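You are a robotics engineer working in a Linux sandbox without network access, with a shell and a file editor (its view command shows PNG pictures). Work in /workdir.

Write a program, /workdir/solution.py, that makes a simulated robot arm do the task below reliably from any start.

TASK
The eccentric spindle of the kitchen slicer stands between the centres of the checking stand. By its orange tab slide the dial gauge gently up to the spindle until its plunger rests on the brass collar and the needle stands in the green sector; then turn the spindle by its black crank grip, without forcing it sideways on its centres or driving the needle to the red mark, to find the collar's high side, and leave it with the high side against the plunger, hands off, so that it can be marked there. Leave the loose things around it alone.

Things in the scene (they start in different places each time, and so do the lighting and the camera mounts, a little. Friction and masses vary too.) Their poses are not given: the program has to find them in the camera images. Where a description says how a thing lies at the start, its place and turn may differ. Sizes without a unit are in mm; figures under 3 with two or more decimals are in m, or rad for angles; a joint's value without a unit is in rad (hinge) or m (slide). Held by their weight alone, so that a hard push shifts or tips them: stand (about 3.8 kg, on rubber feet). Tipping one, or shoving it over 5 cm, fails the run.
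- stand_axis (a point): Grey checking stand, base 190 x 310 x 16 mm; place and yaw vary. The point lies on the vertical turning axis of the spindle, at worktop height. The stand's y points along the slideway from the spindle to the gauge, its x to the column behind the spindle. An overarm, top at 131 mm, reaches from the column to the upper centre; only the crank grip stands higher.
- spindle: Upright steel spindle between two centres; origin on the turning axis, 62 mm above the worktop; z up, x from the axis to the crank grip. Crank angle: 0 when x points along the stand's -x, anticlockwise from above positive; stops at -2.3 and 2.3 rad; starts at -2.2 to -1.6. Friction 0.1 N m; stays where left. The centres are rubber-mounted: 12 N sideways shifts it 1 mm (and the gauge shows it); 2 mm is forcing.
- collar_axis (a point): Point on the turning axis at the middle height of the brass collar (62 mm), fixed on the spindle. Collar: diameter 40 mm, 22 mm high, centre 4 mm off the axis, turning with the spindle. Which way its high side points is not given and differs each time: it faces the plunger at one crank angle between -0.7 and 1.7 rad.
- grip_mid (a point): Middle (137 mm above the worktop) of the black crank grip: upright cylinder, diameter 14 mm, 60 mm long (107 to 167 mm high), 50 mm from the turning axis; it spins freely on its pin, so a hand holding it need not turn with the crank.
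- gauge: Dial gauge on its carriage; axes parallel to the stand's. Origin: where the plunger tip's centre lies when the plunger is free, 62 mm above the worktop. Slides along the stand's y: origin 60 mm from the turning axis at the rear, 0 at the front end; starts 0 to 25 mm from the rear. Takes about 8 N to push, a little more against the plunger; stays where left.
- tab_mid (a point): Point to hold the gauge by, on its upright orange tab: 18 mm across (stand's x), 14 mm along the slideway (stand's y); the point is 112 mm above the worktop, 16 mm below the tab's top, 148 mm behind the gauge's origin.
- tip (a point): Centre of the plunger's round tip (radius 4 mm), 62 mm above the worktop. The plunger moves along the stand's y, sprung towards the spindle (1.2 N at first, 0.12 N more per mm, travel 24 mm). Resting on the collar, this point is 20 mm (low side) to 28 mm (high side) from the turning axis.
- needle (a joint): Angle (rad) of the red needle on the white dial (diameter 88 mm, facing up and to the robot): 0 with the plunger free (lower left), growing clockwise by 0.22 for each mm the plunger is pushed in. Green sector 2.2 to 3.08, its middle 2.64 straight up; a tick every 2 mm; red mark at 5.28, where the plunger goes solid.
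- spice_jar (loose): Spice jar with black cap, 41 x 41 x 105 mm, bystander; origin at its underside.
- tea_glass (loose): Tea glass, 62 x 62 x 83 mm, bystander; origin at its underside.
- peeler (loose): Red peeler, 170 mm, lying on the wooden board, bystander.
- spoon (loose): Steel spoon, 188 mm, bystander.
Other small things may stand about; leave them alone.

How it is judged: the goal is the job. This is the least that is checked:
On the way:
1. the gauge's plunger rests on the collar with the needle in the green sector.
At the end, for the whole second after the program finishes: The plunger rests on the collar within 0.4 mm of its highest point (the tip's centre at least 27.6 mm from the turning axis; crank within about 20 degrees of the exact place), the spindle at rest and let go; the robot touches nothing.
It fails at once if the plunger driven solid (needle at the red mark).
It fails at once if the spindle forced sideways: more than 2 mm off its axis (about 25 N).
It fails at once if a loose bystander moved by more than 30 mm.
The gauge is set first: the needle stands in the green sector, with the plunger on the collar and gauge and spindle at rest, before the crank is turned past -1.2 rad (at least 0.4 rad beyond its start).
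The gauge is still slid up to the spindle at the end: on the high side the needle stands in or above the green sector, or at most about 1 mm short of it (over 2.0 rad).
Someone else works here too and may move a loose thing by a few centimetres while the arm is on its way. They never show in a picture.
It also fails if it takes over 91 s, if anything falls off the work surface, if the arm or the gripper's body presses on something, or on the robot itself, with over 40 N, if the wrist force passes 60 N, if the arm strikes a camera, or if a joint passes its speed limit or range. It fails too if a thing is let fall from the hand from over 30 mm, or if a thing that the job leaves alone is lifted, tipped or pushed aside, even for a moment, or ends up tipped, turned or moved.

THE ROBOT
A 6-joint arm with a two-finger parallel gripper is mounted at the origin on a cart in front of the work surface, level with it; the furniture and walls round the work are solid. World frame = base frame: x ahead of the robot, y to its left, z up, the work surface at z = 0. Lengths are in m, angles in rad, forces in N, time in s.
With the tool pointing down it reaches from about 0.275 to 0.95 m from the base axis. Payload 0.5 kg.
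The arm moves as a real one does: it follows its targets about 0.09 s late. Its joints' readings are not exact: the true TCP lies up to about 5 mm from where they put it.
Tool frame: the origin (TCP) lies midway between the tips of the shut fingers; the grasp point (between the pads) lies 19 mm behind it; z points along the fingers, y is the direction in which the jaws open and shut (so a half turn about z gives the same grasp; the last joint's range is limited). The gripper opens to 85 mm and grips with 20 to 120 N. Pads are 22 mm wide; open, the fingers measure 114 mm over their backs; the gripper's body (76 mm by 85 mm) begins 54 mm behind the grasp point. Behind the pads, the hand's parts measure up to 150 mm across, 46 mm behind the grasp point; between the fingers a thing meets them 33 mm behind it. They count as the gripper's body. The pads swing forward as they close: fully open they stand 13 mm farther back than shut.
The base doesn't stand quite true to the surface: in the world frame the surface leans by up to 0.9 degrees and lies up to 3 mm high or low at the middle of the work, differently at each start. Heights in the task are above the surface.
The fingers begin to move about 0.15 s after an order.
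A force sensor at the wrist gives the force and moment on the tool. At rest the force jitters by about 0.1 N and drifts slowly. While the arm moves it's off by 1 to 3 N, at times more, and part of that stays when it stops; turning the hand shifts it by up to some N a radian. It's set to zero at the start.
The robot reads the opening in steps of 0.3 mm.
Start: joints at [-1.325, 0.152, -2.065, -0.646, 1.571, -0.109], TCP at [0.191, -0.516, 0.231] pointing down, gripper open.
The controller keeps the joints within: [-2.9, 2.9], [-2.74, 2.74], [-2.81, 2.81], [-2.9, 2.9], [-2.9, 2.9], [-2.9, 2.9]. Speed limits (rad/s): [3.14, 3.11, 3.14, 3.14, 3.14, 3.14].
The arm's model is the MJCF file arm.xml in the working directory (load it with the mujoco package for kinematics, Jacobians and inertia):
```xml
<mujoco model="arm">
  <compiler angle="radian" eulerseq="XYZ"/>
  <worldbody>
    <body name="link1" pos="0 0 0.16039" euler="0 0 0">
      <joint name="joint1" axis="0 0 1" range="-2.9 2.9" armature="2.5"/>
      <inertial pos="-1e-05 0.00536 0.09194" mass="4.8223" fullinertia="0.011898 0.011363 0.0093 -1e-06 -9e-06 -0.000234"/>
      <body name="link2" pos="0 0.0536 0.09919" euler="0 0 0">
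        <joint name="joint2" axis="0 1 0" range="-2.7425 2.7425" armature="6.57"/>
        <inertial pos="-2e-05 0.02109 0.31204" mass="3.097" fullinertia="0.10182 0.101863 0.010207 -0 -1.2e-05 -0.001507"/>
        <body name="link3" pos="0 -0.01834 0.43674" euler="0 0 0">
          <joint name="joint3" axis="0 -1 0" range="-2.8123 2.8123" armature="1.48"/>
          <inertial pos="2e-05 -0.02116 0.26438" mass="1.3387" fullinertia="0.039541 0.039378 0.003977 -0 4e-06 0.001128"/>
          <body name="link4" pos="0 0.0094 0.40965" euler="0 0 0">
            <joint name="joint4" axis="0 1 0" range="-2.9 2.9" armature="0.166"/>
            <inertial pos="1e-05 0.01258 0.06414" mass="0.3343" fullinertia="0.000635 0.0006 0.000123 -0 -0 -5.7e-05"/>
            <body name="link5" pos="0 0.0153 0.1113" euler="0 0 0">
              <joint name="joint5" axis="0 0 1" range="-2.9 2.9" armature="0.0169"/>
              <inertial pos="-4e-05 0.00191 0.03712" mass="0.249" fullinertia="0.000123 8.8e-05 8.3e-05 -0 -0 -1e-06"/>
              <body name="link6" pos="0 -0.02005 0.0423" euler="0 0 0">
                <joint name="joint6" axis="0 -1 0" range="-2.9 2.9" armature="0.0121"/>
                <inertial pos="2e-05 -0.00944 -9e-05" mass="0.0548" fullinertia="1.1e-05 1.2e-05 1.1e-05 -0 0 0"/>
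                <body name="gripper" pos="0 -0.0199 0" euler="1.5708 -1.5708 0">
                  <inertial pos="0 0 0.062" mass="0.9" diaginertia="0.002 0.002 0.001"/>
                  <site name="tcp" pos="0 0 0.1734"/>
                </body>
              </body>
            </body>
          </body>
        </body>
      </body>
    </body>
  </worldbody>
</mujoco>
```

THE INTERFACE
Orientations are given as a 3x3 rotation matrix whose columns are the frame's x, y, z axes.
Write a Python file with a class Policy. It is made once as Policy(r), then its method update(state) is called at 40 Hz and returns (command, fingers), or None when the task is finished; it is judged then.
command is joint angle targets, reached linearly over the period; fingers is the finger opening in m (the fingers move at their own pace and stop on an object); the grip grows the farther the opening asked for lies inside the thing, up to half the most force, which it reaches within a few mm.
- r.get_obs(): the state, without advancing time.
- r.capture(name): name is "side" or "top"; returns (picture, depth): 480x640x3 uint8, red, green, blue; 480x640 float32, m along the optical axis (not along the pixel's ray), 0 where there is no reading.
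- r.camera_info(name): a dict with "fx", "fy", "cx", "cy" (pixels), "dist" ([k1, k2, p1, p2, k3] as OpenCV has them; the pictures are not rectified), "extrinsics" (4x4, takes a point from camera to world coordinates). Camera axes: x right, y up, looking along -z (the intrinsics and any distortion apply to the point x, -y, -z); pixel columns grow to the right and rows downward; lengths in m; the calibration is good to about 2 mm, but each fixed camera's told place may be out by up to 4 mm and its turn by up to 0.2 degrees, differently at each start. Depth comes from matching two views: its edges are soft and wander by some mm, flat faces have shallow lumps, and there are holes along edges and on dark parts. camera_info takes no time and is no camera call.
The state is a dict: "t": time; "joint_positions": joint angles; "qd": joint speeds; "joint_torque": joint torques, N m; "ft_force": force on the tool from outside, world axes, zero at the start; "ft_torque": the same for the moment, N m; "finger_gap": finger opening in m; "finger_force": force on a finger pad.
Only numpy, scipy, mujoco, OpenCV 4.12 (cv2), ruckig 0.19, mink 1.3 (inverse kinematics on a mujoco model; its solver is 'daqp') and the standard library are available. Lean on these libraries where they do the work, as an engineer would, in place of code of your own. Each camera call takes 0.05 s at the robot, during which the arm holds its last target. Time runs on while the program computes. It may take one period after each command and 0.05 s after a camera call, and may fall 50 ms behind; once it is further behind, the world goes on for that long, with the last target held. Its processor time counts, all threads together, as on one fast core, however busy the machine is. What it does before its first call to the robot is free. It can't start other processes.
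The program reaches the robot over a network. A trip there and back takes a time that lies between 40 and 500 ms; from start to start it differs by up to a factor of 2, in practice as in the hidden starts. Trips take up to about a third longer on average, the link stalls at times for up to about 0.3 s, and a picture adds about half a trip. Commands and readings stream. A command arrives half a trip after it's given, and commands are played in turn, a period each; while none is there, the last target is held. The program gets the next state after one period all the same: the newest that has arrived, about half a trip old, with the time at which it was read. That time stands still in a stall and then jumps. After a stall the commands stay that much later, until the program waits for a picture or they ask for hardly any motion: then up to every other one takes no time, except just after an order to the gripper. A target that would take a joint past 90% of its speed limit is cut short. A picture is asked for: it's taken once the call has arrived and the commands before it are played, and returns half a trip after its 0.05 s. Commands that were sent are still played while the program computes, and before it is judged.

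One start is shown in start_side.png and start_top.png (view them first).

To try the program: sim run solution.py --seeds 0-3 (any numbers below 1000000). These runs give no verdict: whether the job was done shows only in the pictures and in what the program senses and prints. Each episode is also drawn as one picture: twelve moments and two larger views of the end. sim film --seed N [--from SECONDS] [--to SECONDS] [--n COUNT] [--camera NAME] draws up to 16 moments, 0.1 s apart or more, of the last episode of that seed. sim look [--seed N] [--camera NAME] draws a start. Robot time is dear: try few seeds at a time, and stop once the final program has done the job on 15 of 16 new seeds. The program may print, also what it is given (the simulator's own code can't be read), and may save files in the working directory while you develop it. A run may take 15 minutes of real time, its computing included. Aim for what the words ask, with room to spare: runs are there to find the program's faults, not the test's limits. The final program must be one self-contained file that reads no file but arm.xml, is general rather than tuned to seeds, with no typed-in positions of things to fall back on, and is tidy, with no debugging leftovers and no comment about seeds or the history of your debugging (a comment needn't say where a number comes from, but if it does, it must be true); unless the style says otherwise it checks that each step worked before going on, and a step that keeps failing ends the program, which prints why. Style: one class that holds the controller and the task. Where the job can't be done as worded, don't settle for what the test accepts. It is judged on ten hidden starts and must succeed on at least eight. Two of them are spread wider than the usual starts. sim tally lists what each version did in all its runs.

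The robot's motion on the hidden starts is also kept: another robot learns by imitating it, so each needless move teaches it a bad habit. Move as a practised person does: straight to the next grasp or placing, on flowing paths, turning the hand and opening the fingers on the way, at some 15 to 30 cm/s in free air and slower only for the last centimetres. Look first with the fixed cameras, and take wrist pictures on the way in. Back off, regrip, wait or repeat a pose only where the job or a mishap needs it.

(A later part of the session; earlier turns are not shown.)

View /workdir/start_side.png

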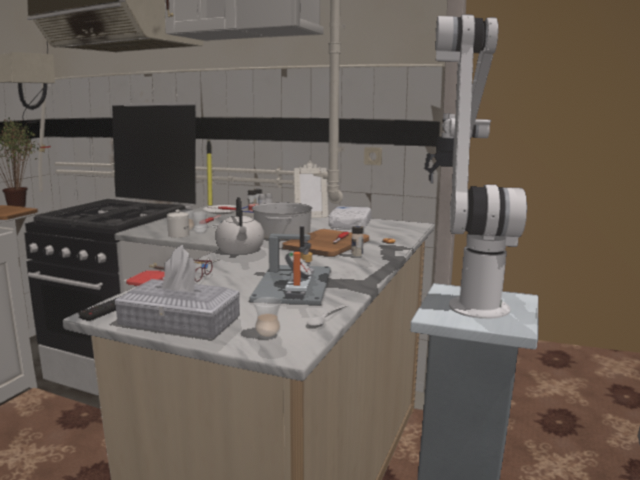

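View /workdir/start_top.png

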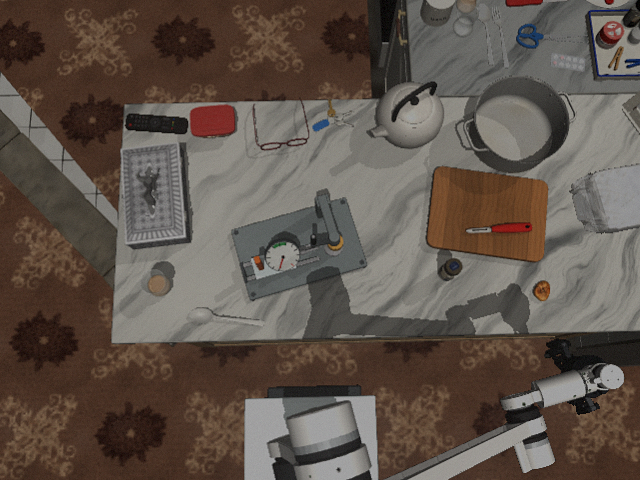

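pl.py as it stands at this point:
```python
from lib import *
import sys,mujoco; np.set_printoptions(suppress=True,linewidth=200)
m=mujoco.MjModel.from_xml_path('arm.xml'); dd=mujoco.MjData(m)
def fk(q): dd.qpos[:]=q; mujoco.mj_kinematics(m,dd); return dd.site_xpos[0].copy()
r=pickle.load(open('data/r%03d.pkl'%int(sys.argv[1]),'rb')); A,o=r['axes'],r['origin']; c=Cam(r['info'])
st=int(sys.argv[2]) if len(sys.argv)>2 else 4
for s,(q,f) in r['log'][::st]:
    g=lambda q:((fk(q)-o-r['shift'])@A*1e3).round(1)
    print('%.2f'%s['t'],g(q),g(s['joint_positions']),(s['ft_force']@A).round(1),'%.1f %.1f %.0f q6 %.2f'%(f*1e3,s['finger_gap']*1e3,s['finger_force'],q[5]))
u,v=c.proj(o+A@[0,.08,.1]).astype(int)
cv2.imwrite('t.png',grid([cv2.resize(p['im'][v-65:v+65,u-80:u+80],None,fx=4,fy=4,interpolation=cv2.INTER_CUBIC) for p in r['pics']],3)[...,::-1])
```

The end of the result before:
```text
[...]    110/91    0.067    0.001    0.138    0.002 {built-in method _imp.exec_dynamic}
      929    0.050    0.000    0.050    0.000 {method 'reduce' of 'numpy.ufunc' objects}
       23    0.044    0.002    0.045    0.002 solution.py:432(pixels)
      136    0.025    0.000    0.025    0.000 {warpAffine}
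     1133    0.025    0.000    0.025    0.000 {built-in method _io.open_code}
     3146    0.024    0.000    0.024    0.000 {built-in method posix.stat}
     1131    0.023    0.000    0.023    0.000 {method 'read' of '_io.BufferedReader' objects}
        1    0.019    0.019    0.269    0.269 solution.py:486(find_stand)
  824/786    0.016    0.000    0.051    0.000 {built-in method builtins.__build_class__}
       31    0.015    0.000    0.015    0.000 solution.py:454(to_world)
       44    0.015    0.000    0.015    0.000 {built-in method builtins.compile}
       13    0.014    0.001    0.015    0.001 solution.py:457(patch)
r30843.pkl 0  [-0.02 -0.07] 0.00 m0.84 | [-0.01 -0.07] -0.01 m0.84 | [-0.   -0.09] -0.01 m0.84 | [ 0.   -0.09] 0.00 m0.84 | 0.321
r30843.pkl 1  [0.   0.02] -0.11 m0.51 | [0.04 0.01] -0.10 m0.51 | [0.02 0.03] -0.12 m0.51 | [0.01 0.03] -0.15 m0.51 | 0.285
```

```bash
cd /workdir; cat > tail.py <<'E'


import pickle as _pk, os
_Base = Policy
class Policy(_Base):
    def __init__(s, r):
        s.log=[]; s.pics=[]; s.n=int.from_bytes(os.urandom(2),'big'); super().__init__(r)
    def look(s):
        super().look()
        s.pics.append(dict(im=s.picture.astype('u1'),D=s.depth,st=s.state,q=s.arm.q,crank=getattr(s,'crank',None)))
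    def track_stand(s):
        v=super().track_stand(); s.mv=v; return v
    def measure_shift(s):
        super().measure_shift(); print('run',s.n,'t %.1f'%s.state['t'],s.origin.round(3),'yaw %.2f slide %.1f crank %.2f flip %d mv %.1f m %.2f'%(s.yaw,(s.slide or 0)*1e3,s.crank,s.flip,s.mv*1e3,s.match),'shift',(s.shift*1e3).round(1))
    def find_needle(s):
        n=super().find_needle(); s.pics[-1].update(needle=n,hub=s.hub.copy(),axes=s.axes,origin=s.origin)
        print('t %.1f needle %.3f (%.2f) slide %.2f crank %.2f mv %.1f m %.2f ff %.1f F'%(s.state['t'],n or -1,(n or -1)/.22,s.slide*1e3,s.crank,s.mv*1e3,s.match,s.state['finger_force']),(s.state['ft_force']@s.axes).round(1)); return n
    def fit_high_side(s):
        v=super().fit_high_side(); print('      %.2f fit %.3f +- %.3f peak %.2f sum %.2f'%(s.readings[-1][1]*1e3,v[0],v[1],v[2]*1e3,(v[2]+s.set_slide)*1e3)); return v
    def update(s,st):
        c=super().update(st)
        if c is None:
            _pk.dump(dict(log=s.log,pics=s.pics,info=s.r.camera_info('top'),**{k:getattr(s,k,None) for k in('axes','origin','shift','readings','slide')}),open('/workdir/data/r%03d.pkl'%s.n,'wb'))
        else: s.log.append((st,c))
        return c
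E
cat > sweep.py <<'E'

_B2 = Policy
class Policy(_B2):
    def task(s):
        yield from super().task()
        end=s.crank; keep=list(s.readings); yield from s.take_crank()
        for a in (-.6,-.1,.4,.9,1.4,1.9):
            yield from s.turn_crank(a); yield from s.wait(.2); s.read_gauge()
        s.readings=s.readings[len(keep):]; print('SWEEP: left at',end); h,_,pk=s.fit_high_side()
        A=np.array(keep+s.readings); o=A[:,0]-h
        print('resid mm',((A[:,1]-(pk-.028+.004*np.cos(o)+np.sqrt(.024**2-(.004*np.sin(o))**2)))*1e3).round(2))
E
cat solution.py tail.py sweep.py > dbg.py; sim run dbg.py --seeds 1-4
```

```text
seed 1: ran (28.67 s, 0.1 s of it while the program computed)
  peaks (forces smoothed over 0.04 s; joint_speed as a share of its limit): {'wrist_N': 19.89, 'joint_speed': 0.37}
  printed:
    run 20575 t 3.6 [ 0.49  -0.087 -0.002] yaw 0.36 slide 38.7 crank -2.03 flip 1 mv 0.2 m 0.71 shift [ 0.7 -1.   1.6]
    t 7.0 needle 1.123 (5.10) slide 14.52 crank -2.03 mv 2.7 m 0.71 ff 35.6 F [ 6.6  4.5 -6.3]
    t 8.3 needle 2.474 (11.25) slide 8.42 crank -2.03 mv 0.2 m 0.73 ff 35.9 F [ 5.5  6.9 -4.1]
    t 12.7 needle 3.567 (16.21) slide 8.40 crank -0.55 mv 0.4 m 0.60 ff 0.0 F [0.2 0.4 0.3]
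          16.21 fit 0.610 +- 0.095 peak 18.87 sum 27.29
    t 14.7 needle 4.074 (18.52) slide 8.13 crank 0.61 mv 0.1 m 0.56 ff 1.8 F [0.5 4.3 2.8]
          18.82 fit 0.595 +- 0.052 peak 18.83 sum 27.25
    t 16.1 needle 4.149 (18.86) slide 8.14 crank 0.61 mv 0.3 m 0.54 ff 0.0 F [ 0.2  0.6 -0.1]
          18.86 fit 0.600 +- 0.046 peak 18.84 sum 27.26
    Done: needle at 4.15 rad, crank at 0.61 rad, high side at 0.60 rad
    t 19.6 needle 3.498 (15.90) slide 8.45 crank -0.60 mv 0.2 m 0.64 ff 1.2 F [-2.2 -0.7 -2.7]
    t 21.1 needle 3.826 (17.39) slide 8.11 crank -0.10 mv 0.2 m 0.54 ff 0.9 F [1.7 1.5 1.6]
    t 22.7 needle 4.040 (18.36) slide 8.16 crank 0.40 mv 0.2 m 0.53 ff 1.8 F [1.1 4.1 3.2]
    t 24.2 needle 4.086 (18.57) slide 8.19 crank 0.90 mv 0.2 m 0.59 ff 1.7 F [-0.7  4.   2.8]
    t 25.8 needle 3.945 (17.93) slide 8.18 crank 1.40 mv 0.2 m 0.60 ff 1.3 F [-2.2  2.   1. ]
    t 27.3 needle 3.597 (16.35) slide 8.36 crank 1.90 mv 0.1 m 0.56 ff 1.4 F [-2.8  0.8 -1.6]
    SWEEP: left at 0.6100000000000013
          16.40 fit 0.735 +- 0.022 peak 19.01 sum 27.43
    resid mm [ 0.    0.39 -0.15 -0.11  0.19 -0.   -0.1  -0.11  0.04  0.09]
seed 2: ran (34.08 s, 0.07 s of it while the program computed)
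  peaks (forces smoothed over 0.04 s; joint_speed as a share of its limit): {'wrist_N': 24.85, 'joint_speed': 0.29}; upsets: ['stand was moved 19 mm at 7.7 s']
  printed:
    run 9009 t 4.0 [ 0.572 -0.031  0.002] yaw 0.14 slide 55.5 crank -1.87 flip 1 mv 0.2 m 0.47 shift [-3.7  2.3 -2.4]
    Trying again: the tab is not firmly between the fingers
    run 9009 t 9.4 [ 0.589 -0.04   0.002] yaw 0.14 slide 0.0 crank -1.87 flip 1 mv 19.6 m 0.47 shift [-3.8  1.8 -3.1]
    t 13.6 needle 1.786 (8.12) slide 14.77 crank -1.87 mv 0.6 m 0.51 ff 35.3 F [ 6.4 -2.2 -3.7]
    t 14.7 needle 2.469 (11.22) slide 11.44 crank -1.87 mv 0.1 m 0.52 ff 36.3 F [-0.4  6.   2.9]
    t 18.9 needle 3.503 (15.92) slide 11.35 crank -0.55 mv 0.9 m 0.49 ff 0.0 F [ 0.   0.1 -0.1]
          15.92 fit -0.050 +- 0.192 peak 16.50 sum 27.93
    t 20.4 needle 3.602 (16.37) slide 11.91 crank -0.05 mv 1.0 m 0.51 ff 1.1 F [1.6 1.9 0.1]
          16.53 fit -0.040 +- 0.055 peak 16.53 sum 27.96
    t 21.8 needle 3.627 (16.48) slide 12.01 crank -0.05 mv 0.1 m 0.48 ff 0.0 F [-0.1 -0.1 -0.3]
          16.48 fit -0.045 +- 0.046 peak 16.51 sum 27.94
    Done: needle at 3.63 rad, crank at -0.05 rad, high side at -0.04 rad
    t 24.8 needle 3.512 (15.97) slide 11.17 crank -0.60 mv 0.7 m 0.49 ff 1.5 F [-3.  -1.3 -3.2]
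    t 26.4 needle 3.589 (16.31) slide 11.62 crank -0.10 mv 0.6 m 0.49 ff 1.8 F [2.4 2.6 3.6]
    t 27.9 needle 3.468 (15.76) slide 12.14 crank 0.40 mv 0.4 m 0.47 ff 1.5 F [0.1 3.2 2.4]
    t 29.4 needle 3.178 (14.44) slide 11.50 crank 0.90 mv 0.5 m 0.47 ff 1.6 F [-1.   3.5 -3.6]
    t 31.1 needle 2.739 (12.45) slide 11.65 crank 1.40 mv 0.2 m 0.50 ff 0.2 F [-0.6  0.   0.1]
    t 32.7 needle 2.343 (10.65) slide 11.85 crank 1.90 mv 0.1 m 0.47 ff 1.4 F [-3.2  1.   0.4]
    SWEEP: left at -0.04999999999999927
          10.70 fit -0.070 +- 0.025 peak 16.53 sum 27.97
    resid mm [-0.1  -0.09 -0.   -0.05 -0.03  0.02 -0.01  0.13 -0.13  0.  ]
seed 3: ran (30.75 s, 0.12 s of it while the program computed)
  peaks (forces smoothed over 0.04 s; joint_speed as a share of its limit): {'wrist_N': 12.85, 'joint_speed': 0.4}; upsets: ['stand was moved 25 mm at 2.0 s']
  printed:
    run 18591 t 3.8 [ 0.514 -0.135  0.004] yaw -0.42 slide 48.5 crank -2.15 flip 1 mv 24.7 m 0.50 shift [ 1.5  6.3 -4.5]
    t 8.3 needle 1.815 (8.25) slide 11.92 crank -2.15 mv 0.1 m 0.50 ff 34.4 F [ 2.5  5.2 -5.4]
    t 9.5 needle 2.549 (11.59) slide 8.55 crank -2.15 mv 0.1 m 0.48 ff 34.3 F [ 2.7  6.8 -5.9]
    t 14.2 needle 3.638 (16.54) slide 8.60 crank -0.55 mv 1.1 m 0.56 ff 1.7 F [ 2.6  2.  -3. ]
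          16.67 fit 0.610 +- 0.089 peak 19.35 sum 27.90
    t 16.3 needle 4.251 (19.32) slide 7.93 crank 0.61 mv 0.4 m 0.53 ff 0.9 F [0.2 1.9 1.9]
          19.47 fit 0.640 +- 0.051 peak 19.44 sum 27.99
    t 17.8 needle 4.301 (19.55) slide 7.70 crank 0.61 mv 0.3 m 0.53 ff 0.0 F [-0.   0.1 -0.3]
          19.55 fit 0.655 +- 0.047 peak 19.49 sum 28.04
    Done: needle at 4.30 rad, crank at 0.61 rad, high side at 0.66 rad
    t 21.4 needle 3.671 (16.69) slide 8.82 crank -0.60 mv 0.8 m 0.58 ff 1.4 F [-2.4 -1.5 -3.5]
    t 23.0 needle 3.925 (17.84) slide 8.35 crank -0.10 mv 0.2 m 0.59 ff 1.8 F [2.5 2.9 0.9]
    t 24.6 needle 4.270 (19.41) slide 7.78 crank 0.40 mv 0.6 m 0.57 ff 0.0 F [0.1 0.1 0.1]
    t 26.2 needle 4.221 (19.19) slide 8.54 crank 0.90 mv 0.8 m 0.55 ff 1.8 F [-1.2  3.6 -2.1]
    t 27.8 needle 4.014 (18.25) slide 8.87 crank 1.40 mv 0.1 m 0.56 ff 1.6 F [-2.6  1.9  3.2]
    t 29.4 needle 3.645 (16.57) slide 8.91 crank 1.90 mv 0.1 m 0.57 ff 0.9 F [-2.  -0.2  1.2]
    SWEEP: left at 0.6100000000000013
          16.60 fit 0.675 +- 0.021 peak 19.56 sum 28.11
    resid mm [-0.15  0.05 -0.08 -0.    0.17 -0.17  0.02  0.02  0.   -0.02]
seed 4: ran (28.85 s, 0.09 s of it while the program computed)
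  peaks (forces smoothed over 0.04 s; joint_speed as a share of its limit): {'wrist_N': 22.71, 'joint_speed': 0.38}
  printed:
    run 26661 t 3.8 [ 0.529 -0.07   0.002] yaw -0.05 slide 39.8 crank -1.85 flip 1 mv 0.1 m 0.51 shift [3.9 4.6 1.7]
    t 7.5 needle 1.179 (5.36) slide 14.49 crank -1.85 mv 0.5 m 0.56 ff 35.4 F [-9.1  5.3 11.3]
    t 8.7 needle 2.471 (11.23) slide 8.44 crank -1.85 mv 0.1 m 0.56 ff 35.6 F [-10.2   6.9  13.2]
    t 12.8 needle 3.370 (15.32) slide 8.80 crank -0.55 mv 0.3 m 0.58 ff 0.8 F [ 1.5  1.  -1.7]
          15.38 fit 0.830 +- 0.083 peak 18.92 sum 27.36
    t 14.9 needle 4.136 (18.80) slide 8.21 crank 0.83 mv 0.5 m 0.50 ff 0.0 F [ 0.5  0.1 -0.1]
          18.80 fit 0.800 +- 0.050 peak 18.83 sum 27.27
    t 16.4 needle 4.161 (18.91) slide 8.92 crank 0.83 mv 0.7 m 0.49 ff 0.0 F [ 0.2 -0.3 -0.3]
          18.91 fit 0.815 +- 0.045 peak 18.87 sum 27.31
    Done: needle at 4.16 rad, crank at 0.83 rad, high side at 0.82 rad
    t 19.9 needle 3.384 (15.38) slide 8.89 crank -0.60 mv 0.2 m 0.60 ff 1.3 F [-2.5 -0.6 -2.5]
    t 21.4 needle 3.736 (16.98) slide 8.47 crank -0.10 mv 0.6 m 0.51 ff 0.9 F [1.5 1.1 1.8]
    t 22.9 needle 3.993 (18.15) slide 9.08 crank 0.40 mv 0.6 m 0.49 ff 1.7 F [1.3 3.5 3.2]
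    t 24.5 needle 4.121 (18.73) slide 8.70 crank 0.90 mv 0.3 m 0.52 ff 1.8 F [-0.5  3.5 -3.9]
    t 26.0 needle 3.972 (18.05) slide 9.25 crank 1.40 mv 0.6 m 0.54 ff 1.3 F [-1.5  2.   2.6]
    t 27.5 needle 3.677 (16.71) slide 9.08 crank 1.90 mv 0.1 m 0.52 ff 1.5 F [-2.5  1.2 -0.2]
    SWEEP: left at 0.8300000000000015
          16.76 fit 0.840 +- 0.021 peak 18.98 sum 27.42
    resid mm [-0.08  0.01 -0.17 -0.06  0.13 -0.02 -0.1   0.04 -0.09  0.08]
seed 1 drawn, picture: /workdir/pics/film_23_1.png
seed 2 drawn, picture: /workdir/pics/film_23_2.png
seed 3 drawn, picture: /workdir/pics/film_23_3.png
seed 4 drawn, picture: /workdir/pics/film_23_4.png
4 run
```

```bash
cd /workdir; python pl.py 20575 3 | awk '$1>3.5 && $1<13'; python pl.py 26661 3 | awk '$1>4.3 && $1<7.6';  python pl.py 9009 3 | awk '$1>7.2 && $1<13.8'
```

```text
3.67 [  1.6 189.2 148.5] [  1.6 189.5 149.5] [0.1 0.3 0. ] 32.0 44.1 0 q6 1.27
3.74 [  1.7 188.9 147.4] [  1.5 189.5 149.2] [0.3 0.2 0.1] 32.0 44.1 0 q6 1.27
3.82 [  1.7 188.6 144.1] [  1.5 189.5 148.8] [ 0.4 -0.  -0.2] 32.0 44.1 0 q6 1.27
3.88 [  1.8 188.5 138.5] [  1.4 189.5 148.6] [0.2 0.1 0.1] 32.0 44.1 0 q6 1.27
3.97 [  1.8 188.4 131.2] [  1.8 189.4 148.1] [ 0.1  0.1 -0.1] 32.0 34.5 0 q6 1.27
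4.03 [  1.9 188.3 123.2] [  2.9 189.1 147. ] [-0.2  0.3  0.2] 32.0 32.1 0 q6 1.27
4.12 [  1.9 188.3 115.5] [  4.3 188.6 142.9] [ 0.4 -0.2  1.1] 32.0 32.1 0 q6 1.27
4.19 [  1.9 188.3 109.3] [  4.  188.7 135.5] [-0.3 -0.1  0.3] 32.0 32.1 0 q6 1.27
4.27 [  1.9 188.3 105.2] [  3.4 188.9 126.9] [ 0.3 -0.2  0.2] 32.0 32.1 0 q6 1.27
4.33 [  1.9 188.3 103.4] [  3.1 189.  119.4] [-0.1 -0.1  0.3] 32.0 32.1 0 q6 1.27
4.41 [  1.9 188.3 103. ] [  2.7 189.1 111.8] [-0.1  0.2  0.5] 32.0 32.1 0 q6 1.27
4.47 [  1.9 188.3 103. ] [  2.4 189.2 106.6] [ 0.1  0.  -0.1] 19.2 32.1 0 q6 1.27
4.57 [  1.9 188.3 103. ] [  2.  189.3 102.9] [ 0.3  0.3 -0.3] 19.2 32.1 0 q6 1.27
4.64 [  1.9 188.3 103. ] [  2.1 189.  102.6] [ 0.1 -0.   0.4] 19.2 32.1 0 q6 1.27
4.71 [  1.9 188.3 103. ] [  2.2 188.8 102.7] [-0.  -0.2  0.1] 19.2 32.1 0 q6 1.27
4.78 [  1.9 188.3 103. ] [  2.2 188.6 102.7] [ 0.2  0.2 -0.1] 19.2 26.0 0 q6 1.27
4.86 [  1.9 188.3 103. ] [  1.8 188.5 102.5] [-6.6  0.4  7.8] 19.2 19.3 4 q6 1.27
4.93 [  1.9 188.3 103. ] [  1.5 188.6 102.3] [-0.3  0.2  0.4] 16.5 19.3 0 q6 1.27
5.02 [  1.9 188.3 103. ] [  1.4 188.5 102.3] [-0.3  0.2  0.3] 16.5 19.3 0 q6 1.27
5.09 [  1.9 188.3 103. ] [  1.5 188.5 102.3] [-0.4  0.2  0.5] 16.5 19.3 0 q6 1.27
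5.17 [  1.9 188.3 103. ] [  1.4 188.5 102.3] [-0.3  0.4  0.2] 16.5 19.3 0 q6 1.27
5.23 [  1.9 188.3 103. ] [  1.1 188.6 102.2] [-11.7   2.7  18.5] 16.5 17.2 36 q6 1.27
5.29 [  1.5 186.3 103. ] [  1.1 188.6 102.3] [-10.6   1.9  13.9] 16.5 17.2 36 q6 1.27
5.37 [  1.3 184.9 103. ] [  1.1 188.6 102.3] [-10.4   1.9  14.2] 16.5 17.2 36 q6 1.27
5.47 [  1.3 184.8 103. ] [  1.1 188.6 102.3] [-10.5   2.8  14.2] 16.5 17.2 36 q6 1.27
5.54 [  1.3 184.3 103. ] [  1.1 188.4 102.3] [-9.4  8.5 15.7] 16.5 17.2 37 q6 1.27
5.62 [  1.3 183.1 103. ] [  1.1 187.7 102.3] [-6.4  8.3 12.6] 16.5 17.2 36 q6 1.27
5.67 [  1.3 181.3 103. ] [  1.  187.5 102.3] [-5.3  8.3 11.8] 16.5 17.2 36 q6 1.26
5.75 [  1.2 178.9 103. ] [  1.  187.3 102.3] [-4.2  8.6 10.9] 16.5 17.2 36 q6 1.26
5.84 [  1.2 176.  103.1] [  1.  186.5 102.4] [-0.3  8.4  7. ] 16.5 17.2 36 q6 1.25
5.91 [  1.2 173.1 103.1] [  0.9 185.4 102.4] [4.8 9.  1.4] 16.5 17.2 36 q6 1.24
5.99 [  1.2 170.1 103.1] [  0.7 183.5 102.5] [ 8.3  9.  -2.8] 16.5 17.2 36 q6 1.24
6.07 [  1.1 167.1 103.1] [  0.2 181.  102.5] [ 8.6  8.7 -3.7] 16.5 17.2 36 q6 1.23
6.13 [  1.1 164.3 103.1] [ -0.2 178.6 102.5] [ 8.   9.  -5.8] 16.5 17.2 35 q6 1.22
6.21 [  1.1 161.8 103.1] [ -0.6 175.8 102.5] [ 6.9  9.  -5.9] 16.5 17.2 36 q6 1.22
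6.29 [  1.1 160.  103.1] [ -0.7 172.6 102.5] [ 7.3  9.  -6.7] 16.5 17.2 36 q6 1.21
6.37 [  1.1 158.9 103.1] [ -0.7 169.7 102.5] [ 7.   8.8 -6.5] 16.5 17.2 36 q6 1.21
6.44 [  1.1 158.4 103.1] [ -0.7 167.2 102.5] [ 7.3  9.8 -5.7] 16.5 17.2 36 q6 1.21
6.52 [  1.1 158.3 103.1] [ -0.7 165.2 102.5] [ 7.2  9.9 -5.9] 16.5 17.2 36 q6 1.21
6.58 [  1.1 158.3 103.1] [ -0.7 164.  102.5] [ 7.3 10.  -5.8] 16.5 17.2 36 q6 1.21
6.65 [  1.1 158.3 103.1] [ -0.7 163.2 102.5] [ 7.5 10.  -5.9] 16.5 17.2 36 q6 1.21
6.74 [  1.5 160.5 103. ] [ -0.7 162.9 102.5] [ 7.5 10.  -5.9] 16.5 17.2 36 q6 1.21
7.06 [  1.5 160.3 103.1] [ -0.6 162.9 102.5] [ 6.4  4.5 -6.4] 16.5 17.2 36 q6 1.21
7.13 [  1.1 158.3 103.1] [ -0.6 162.9 102.5] [ 6.3  4.1 -6.2] 16.5 17.2 36 q6 1.21
7.20 [  1.1 158.2 103.1] [ -0.6 162.9 102.5] [ 6.2  3.9 -6.3] 16.5 17.2 36 q6 1.21
7.28 [  1.1 157.9 103.1] [ -0.6 162.9 102.5] [ 6.4  4.6 -6.1] 16.5 17.2 36 q6 1.21
7.34 [  1.1 157.  103.1] [ -0.6 162.9 102.5] [ 6.8 10.3 -4.6] 16.5 17.2 36 q6 1.21
7.43 [  1.1 155.6 103.1] [ -0.6 162.9 102.5] [ 7.1  9.8 -4.6] 16.5 17.2 36 q6 1.21
7.48 [  1.1 154.1 103.2] [ -0.6 162.8 102.5] [ 7.  10.3 -4.7] 16.5 17.2 36 q6 1.20
7.58 [  1.1 152.8 103.2] [ -0.7 162.1 102.5] [ 6.  10.4 -4.4] 16.5 17.2 36 q6 1.20
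7.66 [  1.1 151.9 103.2] [ -0.7 161.1 102.5] [ 5.7 10.6 -4.3] 16.5 17.2 36 q6 1.20
7.72 [  1.1 151.5 103.2] [ -0.7 159.9 102.5] [ 6.4 10.6 -4.4] 16.5 17.2 36 q6 1.20
7.80 [  1.1 151.5 103.2] [ -0.6 158.5 102.5] [ 5.9 10.8 -3.8] 16.5 17.2 36 q6 1.20
7.88 [  1.1 151.5 103.2] [ -0.6 157.3 102.5] [ 6.  10.7 -4.1] 16.5 17.2 36 q6 1.20
7.96 [  1.1 151.5 103.2] [ -0.6 156.7 102.5] [ 6.1 10.5 -4.3] 16.5 17.2 36 q6 1.20
8.03 [  1.7 154.9 103. ] [ -0.6 156.6 102.5] [ 6.1 10.8 -4.2] 16.5 17.2 36 q6 1.20
8.36 [  1.7 154.9 103. ] [ -0.6 156.6 102.5] [ 5.4  6.2 -4.3] 44.0 17.2 36 q6 1.20
8.43 [  1.7 154.9 103. ] [ -0.6 156.6 102.5] [ 5.4  6.4 -4.3] 44.0 17.2 36 q6 1.20
8.51 [  1.7 154.9 103. ] [ -0.6 156.6 102.5] [ 5.2  6.1 -4.1] 44.0 17.2 36 q6 1.20
8.58 [  1.7 154.9 103. ] [ -0.6 156.6 102.5] [ 7.   5.  -8.9] 44.0 17.8 15 q6 1.20
8.66 [  1.7 154.9 103.1] [ -0.7 155.7 102.7] [-0.1  0.2  0.2] 44.0 28.0 0 q6 1.20
8.73 [  1.7 154.9 103.8] [  0.  155.3 103.2] [ 0.3  0.  -0.1] 44.0 39.1 0 q6 1.20
8.80 [  1.7 154.9 106.4] [  0.6 154.9 103.4] [-0.   0.2 -0.1] 44.0 43.8 0 q6 1.20
8.88 [  1.7 154.9 111.5] [  1.1 154.7 103.4] [-0.   0.1  0.1] 44.0 44.1 0 q6 1.20
8.96 [  1.8 154.6 119. ] [  1.  154.6 103.2] [-0.2  0.3  0. ] 44.0 44.1 0 q6 1.20
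9.03 [  2.3 153.2 128.8] [  0.3 154.9 103. ] [ 0.2 -0.2 -0.7] 44.0 44.1 0 q6 1.19
9.11 [  4.6 147.  139. ] [ -0.2 155.1 105.8] [-0.1 -0.2 -0.9] 44.0 44.1 0 q6 1.16
9.16 [  9.  134.8 144.3] [ -0.1 155.  110.2] [ 0.   0.2 -0.4] 44.0 44.1 0 q6 1.12
9.26 [ 13.3 120.8 146.3] [  0.8 154.9 122.4] [ 0.2  1.1 -0.1] 44.0 44.1 0 q6 1.06
9.33 [ 16.7 106.4 146.7] [  2.6 151.8 133.2] [-0.6  1.5  0.3] 44.0 44.1 0 q6 1.01
9.41 [ 19.2  92.2 146.3] [  7.3 142.1 142.5] [-0.1  1.7  0.4] 44.0 44.1 0 q6 0.95
9.47 [ 20.6  79.2 145.6] [ 11.4 131.5 147.1] [-0.2  1.2  0.4] 44.0 44.1 0 q6 0.91
9.56 [ 21.4  68.5 144.7] [ 16.7 113.  150.1] [0.8 0.5 0.8] 44.0 44.1 0 q6 0.88
9.62 [ 21.8  60.2 144. ] [ 19.   99.6 149.7] [-0.2 -0.8  0.6] 44.0 44.1 0 q6 0.87
9.71 [ 21.9  54.4 143.5] [ 21.   83.8 148.4] [ 0.4 -0.5  0.3] 44.0 44.1 0 q6 0.86
9.78 [ 21.9  51.  143.1] [ 22.   71.7 147.2] [ 0.2 -1.2  0.3] 44.0 44.1 0 q6 0.85
9.86 [ 21.9  49.7 143. ] [ 22.5  62.5 146.1] [ 0.3 -0.8 -0. ] 44.0 44.1 0 q6 0.85
9.93 [ 21.9  49.5 143. ] [ 22.5  56.2 145.1] [ 0.4 -0.3 -0.3] 44.0 44.1 0 q6 0.85
9.99 [ 21.9  49.5 143. ] [ 22.3  53.2 144.4] [-0.1 -0.2 -0.5] 16.0 44.1 0 q6 0.85
10.33 [ 21.9  49.5 143. ] [ 22.   50.1 143.4] [ 0.2  0.1 -0.3] 16.0 33.3 0 q6 0.85
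10.41 [ 21.9  49.5 143. ] [ 22.   49.9 143.3] [0.2 0.2 0. ] 16.0 21.9 0 q6 0.85
10.48 [ 21.9  49.6 143. ] [ 21.9  49.8 143.1] [0.2 0.1 0.1] 16.0 16.1 0 q6 0.85
10.55 [ 21.7  49.7 143. ] [ 21.9  49.7 143.1] [ 0.4  0.  -0. ] 16.0 16.1 0 q6 0.85
10.63 [ 21.1  50.  143. ] [ 21.9  49.6 143. ] [ 0.3  0.1 -0.1] 16.0 16.1 0 q6 0.85
10.69 [ 19.8  50.5 143. ] [ 21.9  49.6 143. ] [ 0.2  0.  -0. ] 16.0 16.1 0 q6 0.85
10.76 [ 17.9  51.3 143. ] [ 21.9  49.5 143. ] [-0.   0.2 -0.1] 16.0 16.1 0 q6 0.85
10.86 [ 15.3  52.3 143. ] [ 21.8  49.4 143. ] [0.3 0.2 0. ] 16.0 16.1 0 q6 0.85
10.93 [ 11.9  53.2 143. ] [ 21.6  49.1 143. ] [ 0.4 -0.2  0.4] 16.0 16.1 0 q6 0.84
11.01 [  7.9  54.1 143. ] [ 20.4  49.9 142.6] [ 3.1 -0.3  1.5] 16.0 16.1 1 q6 0.84
11.07 [  3.2  54.6 143. ] [ 18.2  50.9 142.7] [3.7 0.2 0.5] 16.0 16.1 2 q6 0.83
11.14 [ -2.   54.7 143. ] [ 15.   52.5 142.7] [ 4.1  0.2 -0.4] 16.0 16.1 2 q6 0.82
11.22 [ -7.1  54.3 143. ] [ 10.2  54.  142.8] [ 4.1  0.5 -0.8] 16.0 16.1 2 q6 0.81
11.30 [-12.3  53.3 143. ] [  5.1  54.8 142.8] [ 3.9  0.9 -1.1] 16.0 16.1 2 q6 0.79
11.38 [-17.3  51.8 143. ] [ -0.1  55.  142.8] [ 4.3  0.5 -1.9] 16.0 16.1 2 q6 0.77
11.45 [-22.3  49.8 143. ] [ -5.3  54.4 142.9] [ 4.   0.1 -3.6] 16.0 16.1 2 q6 0.73
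11.52 [-27.   47.3 143. ] [-10.   53.8 142.8] [ 3.9  0.1 -2.8] 16.0 16.1 2 q6 0.68
11.61 [-31.5  44.3 143. ] [-16.4  52.1 142.9] [ 3.5  0.7 -3.5] 16.0 16.1 2 q6 0.62
11.68 [-35.5  41.2 143. ] [-21.4  50.3 142.9] [ 3.5  0.1 -3.6] 16.0 16.1 2 q6 0.55
11.76 [-38.7  38.2 143. ] [-26.1  48.6 142.6] [ 4.7 -0.3  3.9] 16.0 16.1 2 q6 0.49
11.83 [-41.2  35.5 143. ] [-31.   46.5 142.3] [4.5 0.4 4.9] 16.0 16.1 2 q6 0.43
11.90 [-43.1  33.2 143. ] [-34.9  43.8 142.5] [4.8 0.9 1.9] 16.0 16.1 2 q6 0.39
11.98 [-44.4  31.4 143. ] [-39.5  41.  142.7] [ 5.1  0.1 -4.8] 16.0 16.1 2 q6 0.35
12.06 [-45.3  30.1 143. ] [-42.9  38.4 143. ] [ 5.   1.4 -5. ] 16.0 16.1 2 q6 0.33
12.13 [-45.7  29.5 143. ] [-45.4  35.7 143.2] [ 4.5  1.7 -5. ] 16.0 16.1 2 q6 0.31
12.20 [-45.8  29.3 143. ] [-47.   33.6 143.1] [ 4.3  2.2 -3.9] 16.0 16.1 2 q6 0.31
12.28 [-45.9  29.3 143. ] [-48.3  31.7 143.1] [ 4.   2.2 -3.7] 16.0 16.1 2 q6 0.31
12.35 [-45.9  29.3 143. ] [-49.   30.3 143.1] [ 3.7  2.  -3.6] 16.0 16.1 2 q6 0.31
12.43 [-45.9  29.2 143. ] [-48.8  29.4 143.1] [ 2.4  1.8 -2.8] 16.0 16.1 1 q6 0.31
12.78 [-45.9  29.1 143. ] [-46.5  28.7 143.2] [ 0.2  0.2 -0.1] 16.0 16.1 0 q6 0.31
12.85 [-46.2  28.7 143. ] [-46.3  28.8 143.1] [0.4 0.3 0.1] 16.0 16.1 0 q6 0.30
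12.92 [-46.9  27.6 143. ] [-46.2  29.  143. ] [0.1 0.2 0.1] 16.0 16.1 0 q6 0.28
12.99 [-47.9  25.8 143. ] [-46.1  29.1 143. ] [ 0.3 -0.   0. ] 16.0 16.1 0 q6 0.25
4.36 [ -0.4 187.8 111.5] [ -2.7 184.1 148. ] [-0.3 -0.1  0.3] 32.0 32.1 0 q6 1.73
4.43 [ -0.4 187.8 106.4] [ -1.  185.5 145.6] [ 0.3 -0.2  0.8] 32.0 32.1 0 q6 1.73
4.51 [ -0.4 187.8 103.8] [  0.5 186.8 139.9] [0.3 0.3 0.2] 32.0 32.1 0 q6 1.73
4.59 [ -0.4 187.8 103.1] [  2.6 187.8 131.9] [0.5 0.6 0.2] 32.0 32.1 0 q6 1.73
4.67 [ -0.4 187.8 103. ] [  2.6 188.1 122.9] [ 0.5  0.5 -0.2] 19.2 32.1 0 q6 1.73
4.73 [ -0.4 187.8 103. ] [  1.3 187.9 114.8] [ 0.5 -0.1 -0.1] 19.2 32.1 0 q6 1.73
4.81 [ -0.4 187.8 103. ] [  0.1 187.8 107.7] [ 0.1 -0.3 -0.1] 19.2 32.1 0 q6 1.73
4.88 [ -0.4 187.8 103. ] [ -0.4 187.8 103.7] [-0.1  0.2 -0.3] 19.2 32.1 0 q6 1.73
4.97 [ -0.4 187.8 103. ] [ -0.3 187.8 102.6] [-0.2  0.3 -0.2] 19.2 32.1 0 q6 1.73
5.03 [ -0.4 187.8 103. ] [ -0.1 187.9 102.7] [-0.   0.3  0.1] 19.2 32.1 0 q6 1.73
5.11 [ -0.4 187.8 103. ] [ -0.1 187.9 102.7] [-0.2  0.3 -0. ] 19.2 29.5 0 q6 1.73
5.19 [ -0.4 187.8 103. ] [ -0.7 188.1 102.4] [-16.5  -1.2  17.8] 19.2 19.9 9 q6 1.73
5.26 [ -0.4 187.8 103. ] [ -1.2 188.1 102. ] [-1.7 -0.1  1.4] 16.5 19.3 1 q6 1.73
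5.33 [ -0.4 187.8 103. ] [ -1.2 188.1 102. ] [-1.3  0.   1.5] 16.5 19.3 1 q6 1.73
5.40 [ -0.4 187.8 103. ] [ -1.2 188.1 102. ] [-1.7  0.2  1.4] 16.5 19.3 1 q6 1.73
5.48 [ -0.4 187.8 103. ] [ -1.2 188.1 102. ] [-1.7  0.2  1.5] 16.5 19.3 1 q6 1.73
5.57 [ -0.4 187.8 103. ] [ -1.2 188.1 102. ] [-1.6  0.2  1.5] 16.5 19.3 1 q6 1.73
5.64 [ -0.4 187.8 103. ] [ -1.2 188.1 102. ] [-1.6  0.3  1.5] 16.5 19.3 1 q6 1.73
5.71 [ -0.4 187.8 103. ] [ -1.5 188.2 101.9] [-14.9  -2.2  18.7] 16.5 17.2 35 q6 1.73
5.78 [ -0.4 184.9 102.3] [ -1.5 188.2 102. ] [-13.7  -2.5  15.9] 16.5 17.2 36 q6 1.73
5.87 [ -0.4 183.  101.9] [ -1.5 188.2 102. ] [-13.7  -2.6  15.7] 16.5 17.2 36 q6 1.73
5.94 [ -0.4 182.9 101.9] [ -1.5 188.2 102. ] [-13.9  -2.4  16. ] 16.5 17.2 36 q6 1.73
6.02 [ -0.4 182.4 101.9] [ -1.5 188.2 101.9] [-13.7  -2.5  16. ] 16.5 17.2 36 q6 1.73
6.08 [ -0.4 181.2 101.9] [ -1.5 188.2 102. ] [-13.9  -1.6  16. ] 16.5 17.2 36 q6 1.73
6.17 [ -0.4 179.4 101.9] [ -1.5 188.1 102. ] [-13.6   2.   16.3] 16.5 17.2 36 q6 1.73
6.24 [ -0.4 177.  101.9] [ -1.6 188.1 102. ] [-13.4   3.3  16.6] 16.5 17.2 36 q6 1.72
6.30 [ -0.4 174.2 101.9] [ -1.5 188.1 102. ] [-13.4   3.6  16.8] 16.5 17.2 36 q6 1.72
6.37 [ -0.4 171.2 101.9] [ -1.5 188.1 102. ] [-13.2   5.6  17.8] 16.5 17.2 36 q6 1.71
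6.44 [ -0.4 168.2 101.9] [ -1.6 187.7 102. ] [-11.8   8.7  15.5] 16.5 17.2 36 q6 1.71
6.53 [ -0.4 165.2 101.9] [ -1.6 185.6 102. ] [-11.2   8.9  15.3] 16.5 17.2 36 q6 1.70
6.62 [ -0.5 162.3 102. ] [ -1.5 182.7 102. ] [-11.1   9.2  15.1] 16.5 17.2 36 q6 1.70
6.68 [ -0.5 159.7 102. ] [ -1.5 180.1 102. ] [-11.1   9.   14.9] 16.5 17.2 36 q6 1.69
6.75 [ -0.5 157.7 102. ] [ -1.5 177.4 102. ] [-11.    9.1  14.9] 16.5 17.2 36 q6 1.69
6.83 [ -0.5 156.3 102. ] [ -1.5 174.1 102. ] [-10.6   9.1  14.7] 16.5 17.2 36 q6 1.69
6.91 [ -0.5 155.6 102. ] [ -1.4 171.1 102. ] [-10.5   9.3  14.8] 16.5 17.2 36 q6 1.68
6.97 [ -0.5 155.4 102. ] [ -1.4 168.7 102. ] [-10.1   9.   14.7] 16.5 17.2 36 q6 1.68
7.07 [ -0.5 155.4 102. ] [ -1.4 166.  102. ] [-10.4   9.9  14.4] 16.5 17.2 36 q6 1.68
7.13 [ -0.5 155.4 102. ] [ -1.4 164.5 102. ] [-10.1   9.9  14.3] 16.5 17.2 36 q6 1.68
7.21 [ -0.4 157.  102.3] [ -1.3 163.5 102. ] [-10.1   9.9  14.3] 16.5 17.2 36 q6 1.68
7.29 [ -0.4 159.2 102.8] [ -1.3 163.  102. ] [-10.    9.9  14.4] 16.5 17.2 36 q6 1.68
7.54 [ -0.4 156.3 102.2] [ -1.4 163.1 102.1] [-9.1  4.1 11.1] 16.5 17.2 35 q6 1.68
7.21 [-16.3 189.  102.9] [-16.5 204.5 103.4] [-4.4  8.9  6.6] 16.5 17.2 36 q6 1.59
7.27 [-16.3 186.  102.9] [-16.5 202.2 103.4] [-4.5  8.7  6.8] 16.5 17.2 36 q6 1.59
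7.34 [-16.3 183.  103. ] [-16.5 199.2 103.4] [-5.   9.1  6.2] 16.5 17.2 36 q6 1.58
7.43 [-16.3 180.  103. ] [-16.5 195.5 103.4] [-4.4  8.5  6.6] 16.5 17.2 36 q6 1.57
7.50 [-16.3 177.1 103. ] [-16.5 192.9 103.4] [-4.3  8.8  6.4] 16.5 17.2 36 q6 1.57
7.58 [-16.3 174.2 103. ] [-16.4 189.5 103.4] [-4.1  8.8  6.7] 16.5 17.2 36 q6 1.56
7.65 [-16.4 171.6 103. ] [-16.5 186.9 103.4] [-4.5  8.6  6.4] 16.5 17.2 36 q6 1.56
7.73 [-15.9 175.  103.7] [-16.6 183.9 103.2] [-1.4 11.6 -1.1] 24.5 16.6 6 q6 1.56
7.79 [-15.9 175.  103.7] [-16.6 181.8 103.2] [-3.8 11.6  3.1] 24.5 16.6 6 q6 1.56
7.88 [-15.9 175.  103.7] [-16.5 178.9 103.1] [-1.5 11.7  2.1] 24.5 16.6 6 q6 1.56
7.94 [-15.9 175.  103.7] [-16.5 177.7 103.1] [-1.4  8.   0.5] 24.5 16.4 4 q6 1.56
8.03 [-15.9 175.  103.7] [-16.6 177.7 103.1] [-4.6  5.3  0.6] 24.5 16.9 3 q6 1.56
8.10 [-15.9 175.  104.2] [-17.6 177.7 102.5] [-5.   5.2  2.3] 24.5 24.2 3 q6 1.56
8.18 [-15.9 175.  106. ] [-17.6 177.7 102.4] [-5.1  5.3  2.7] 24.5 24.5 3 q6 1.56
8.25 [-15.9 175.  110.2] [-17.6 177.8 102.4] [-5.1  5.5  2.8] 24.5 24.5 3 q6 1.56
8.32 [-15.9 175.1 116.7] [-17.7 177.7 102.6] [-3.3  5.1 -3.2] 24.5 24.5 3 q6 1.56
8.41 [-15.9 175.2 125.7] [-17.8 177.7 103.4] [ 0.5  4.6 -4.8] 24.5 24.5 2 q6 1.56
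8.47 [-15.9 175.6 136.2] [-18.6 177.7 105.7] [ 0.7  3.5 -4.4] 24.5 24.5 2 q6 1.56
8.55 [-15.9 177.  147.1] [-20.  177.7 110.6] [ 0.1  5.4 -6.2] 24.5 24.5 3 q6 1.56
8.63 [-15.9 182.  156.6] [-20.8 177.6 119.5] [-0.9  5.2 -6.5] 24.5 24.5 3 q6 1.57
8.70 [-15.9 191.3 160.1] [-19.5 176.8 129.6] [ 0.3 -0.8 -0.4] 24.5 24.5 0 q6 1.59
8.78 [-15.9 199.5 160.7] [-17.4 176.8 142.6] [ 0.2 -0.7  0.2] 24.5 24.5 0 q6 1.60
8.85 [-15.9 205.3 160.7] [-16.4 178.  154.1] [-0.3 -1.3  0.7] 24.5 24.5 0 q6 1.61
8.92 [-15.9 208.6 160.7] [-15.5 183.9 160.9] [-0.3 -0.7  0.9] 24.5 24.5 0 q6 1.62
9.00 [-15.9 209.9 160.7] [-15.4 194.2 163. ] [-0.5  0.2  0.2] 24.5 24.5 0 q6 1.62
9.07 [-15.9 210.  160.7] [-15.7 202.  163.4] [-0.4  0.1  0.2] 24.5 24.5 0 q6 1.62
9.15 [-15.9 210.  160.7] [-15.9 206.9 163. ] [ 0.2 -0.3 -0.2] 44.0 24.5 0 q6 1.62
9.46 [-15.9 210.  160.7] [-16.  209.7 160.9] [ 0.  -0.1  0.4] 32.0 36.5 0 q6 1.62
9.54 [-15.6 209.2 160.6] [-15.9 209.8 160.9] [-0.1 -0.3 -0.1] 32.0 43.8 0 q6 1.62
9.62 [-14.8 206.7 160. ] [-15.9 209.9 160.9] [-0.1 -0.2  0. ] 32.0 44.1 0 q6 1.61
9.62 [-13.3 201.9 158.8] [-15.9 209.9 160.9] [-0.1 -0.2  0. ] 32.0 44.1 0 q6 1.60
9.77 [-11.  194.9 156.8] [-15.8 209.9 160.6] [ 0.2 -0.1  0. ] 32.0 36.8 0 q6 1.59
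9.83 [ -8.1 186.  153.6] [-15.8 209.9 160.4] [-0.  -0.3  0.1] 32.0 32.1 0 q6 1.58
9.91 [ -5.1 176.6 148.7] [-15.6 209.4 160. ] [-0.3  0.2  0.2] 32.0 32.1 0 q6 1.56
9.99 [ -2.4 168.3 141.7] [-14.4 204.8 158.7] [-0.5  0.8  0.4] 32.0 32.1 0 q6 1.55
10.07 [ -0.5 162.5 132.4] [-12.  197.5 157. ] [-0.3  0.1  0.9] 32.0 32.1 0 q6 1.54
10.13 [  0.3 159.9 122.5] [ -9.1 189.3 154.4] [-0.1 -0.3  0.4] 32.0 32.1 0 q6 1.53
10.21 [  0.5 159.2 114. ] [ -5.7 179.2 150.1] [-0.3 -0.3  0.4] 32.0 32.1 0 q6 1.53
10.28 [  0.6 159.  108. ] [ -3.  171.  144.5] [ 0.1 -0.7  0.3] 32.0 32.1 0 q6 1.53
10.36 [  0.6 159.  104.5] [ -0.1 163.2 135.1] [ 0.1 -1.1  0.5] 32.0 32.1 0 q6 1.53
10.44 [  0.6 159.  103.2] [  2.4 159.3 124.7] [ 0.1 -0.5 -0. ] 32.0 32.1 0 q6 1.53
10.51 [  0.6 159.  103. ] [  3.6 158.3 117. ] [ 0.5 -0.2  0.2] 32.0 32.1 0 q6 1.53
10.58 [  0.6 159.  103. ] [  3.  158.2 109.6] [ 0.5 -0.4 -0.5] 19.2 32.1 0 q6 1.53
10.67 [  0.6 159.  103. ] [  1.7 158.2 104.5] [ 0.2  0.1 -0.7] 19.2 32.1 0 q6 1.53
10.73 [  0.6 159.  103. ] [  1.3 158.2 103.2] [-0.   0.1 -0.3] 19.2 32.1 0 q6 1.53
10.81 [  0.6 159.  103. ] [  1.3 158.2 103.1] [0.1 0.1 0.1] 19.2 32.1 0 q6 1.53
10.88 [  0.6 159.  103. ] [  1.3 158.2 103.1] [-0.1 -0.2  0.1] 19.2 31.5 0 q6 1.53
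10.96 [  0.6 159.  103. ] [  0.6 158.3 102.8] [-32.    0.6  30.9] 19.2 20.4 15 q6 1.53
11.03 [  0.6 159.  103. ] [ -0.4 158.3 102.1] [-2.9 -0.9  2.9] 19.2 19.3 1 q6 1.53
11.12 [  0.3 159.  103. ] [ -0.3 158.3 102.1] [-3.3 -0.7  3.1] 19.2 19.3 2 q6 1.53
11.18 [ -0.1 159.  103. ] [ -0.3 158.2 102.1] [-3.1 -0.8  3.1] 19.2 19.3 2 q6 1.53
11.27 [ -0.2 159.  103. ] [ -0.3 158.3 102.1] [-3.  -1.   3.1] 19.2 19.3 2 q6 1.53
11.34 [ -0.2 159.  103. ] [ -0.4 158.3 102.1] [-3.2 -0.7  2.9] 19.2 19.3 2 q6 1.53
11.42 [ -0.2 159.  103. ] [ -0.3 158.3 102.1] [-2.9 -0.7  3. ] 19.2 19.3 2 q6 1.53
11.48 [ -0.2 159.  103. ] [ -0.3 158.3 102.1] [-3.6 -0.7  2.9] 19.2 19.3 2 q6 1.53
11.56 [ -0.2 159.  103. ] [ -0.3 158.3 102.1] [-3.7 -0.7  2.9] 19.2 19.3 2 q6 1.53
11.63 [ -0.2 159.  103. ] [ -0.3 158.3 102.1] [-3.4 -0.7  2.8] 19.2 19.3 2 q6 1.53
11.70 [ -0.6 159.  103. ] [ -0.4 158.3 102.1] [-3.2 -0.7  2.9] 19.2 19.3 2 q6 1.53
11.79 [ -0.9 159.  103. ] [ -0.3 158.3 102.1] [-3.1 -1.3  2.9] 19.2 19.3 2 q6 1.53
11.87 [ -0.9 159.  103. ] [ -0.4 158.3 102.1] [-2.2 -2.3  2. ] 19.2 19.3 1 q6 1.53
11.94 [ -0.9 159.  103. ] [ -0.5 158.7 102.2] [ 0.1 -0.4  0.1] 19.2 19.3 0 q6 1.53
12.01 [ -0.9 159.  103. ] [ -0.6 158.9 102.6] [ 0.  -0.2  0.3] 19.2 19.3 0 q6 1.53
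12.08 [ -0.9 159.  103. ] [ -0.7 159.1 102.9] [ 0.1 -0.2  0.2] 19.2 19.3 0 q6 1.53
12.15 [ -0.9 159.  103. ] [ -0.7 159.1 103. ] [ 0.2 -0.   0.2] 19.2 19.3 0 q6 1.53
12.23 [ -0.9 159.  103. ] [ -0.7 159.2 103. ] [ 0.2 -0.3  0.1] 16.5 19.3 0 q6 1.53
12.32 [ -0.9 159.  103. ] [ -0.7 159.2 103. ] [-0.1 -0.2  0.1] 16.5 19.3 0 q6 1.53
12.39 [ -0.9 159.  103. ] [ -0.8 159.2 103.1] [ 0.1 -0.2  0. ] 16.5 19.3 0 q6 1.53
12.46 [ -0.9 159.  103. ] [ -0.8 159.2 103.1] [ 0.5 -0.3 -0.1] 16.5 19.3 0 q6 1.53
12.53 [ -0.9 159.  103. ] [ -0.9 159.2 103.2] [-1.5 -0.3  1.7] 16.5 17.2 36 q6 1.53
12.62 [ -1.5 162.1 102.5] [ -0.9 159.2 103.2] [ 0.1 -0.2  0.7] 16.5 17.2 36 q6 1.53
12.68 [ -2.  164.1 102.1] [ -0.9 159.2 103.2] [-0.2 -0.3  0.6] 16.5 17.2 36 q6 1.53
12.77 [ -2.  164.3 102.1] [ -0.9 159.2 103.2] [ 0.3 -2.5  0.3] 16.5 17.2 36 q6 1.53
12.83 [ -2.  164.7 102.1] [ -0.9 159.7 103.2] [ 1.6 -6.1 -0.6] 16.5 17.2 36 q6 1.53
12.92 [ -2.  165.2 102.1] [ -1.  161.6 103.2] [ 3.6 -5.7 -2.2] 16.5 17.2 35 q6 1.53
12.98 [ -2.  165.5 102.1] [ -1.  162.2 103.2] [ 4.5 -6.1 -2.8] 16.5 17.2 35 q6 1.53
13.06 [ -2.  165.6 102.1] [ -1.  162.4 103.2] [ 5.1 -6.1 -2.9] 16.5 17.2 35 q6 1.53
13.12 [ -2.  165.6 102.1] [ -1.  162.8 103.2] [ 5.8 -5.9 -3.3] 16.5 17.2 35 q6 1.53
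13.21 [ -2.  165.6 102.1] [ -1.  163.3 103.2] [ 6.5 -6.1 -4. ] 16.5 17.2 35 q6 1.53
13.28 [ -0.9 160.4 103. ] [ -1.  163.4 103.2] [ 6.9 -6.1 -4.1] 16.5 17.2 35 q6 1.53
13.59 [ -1.2 157.4 102.6] [ -1.  163.4 103.2] [ 6.1 -2.  -3.6] 16.5 17.2 35 q6 1.53
13.68 [ -1.4 155.4 102.3] [ -1.  163.4 103.2] [ 6.4 -1.7 -3.3] 16.5 17.2 35 q6 1.53
13.73 [ -1.4 155.3 102.3] [ -1.  163.3 103.2] [ 6.5 -0.4 -3.3] 16.5 17.2 35 q6 1.53
```

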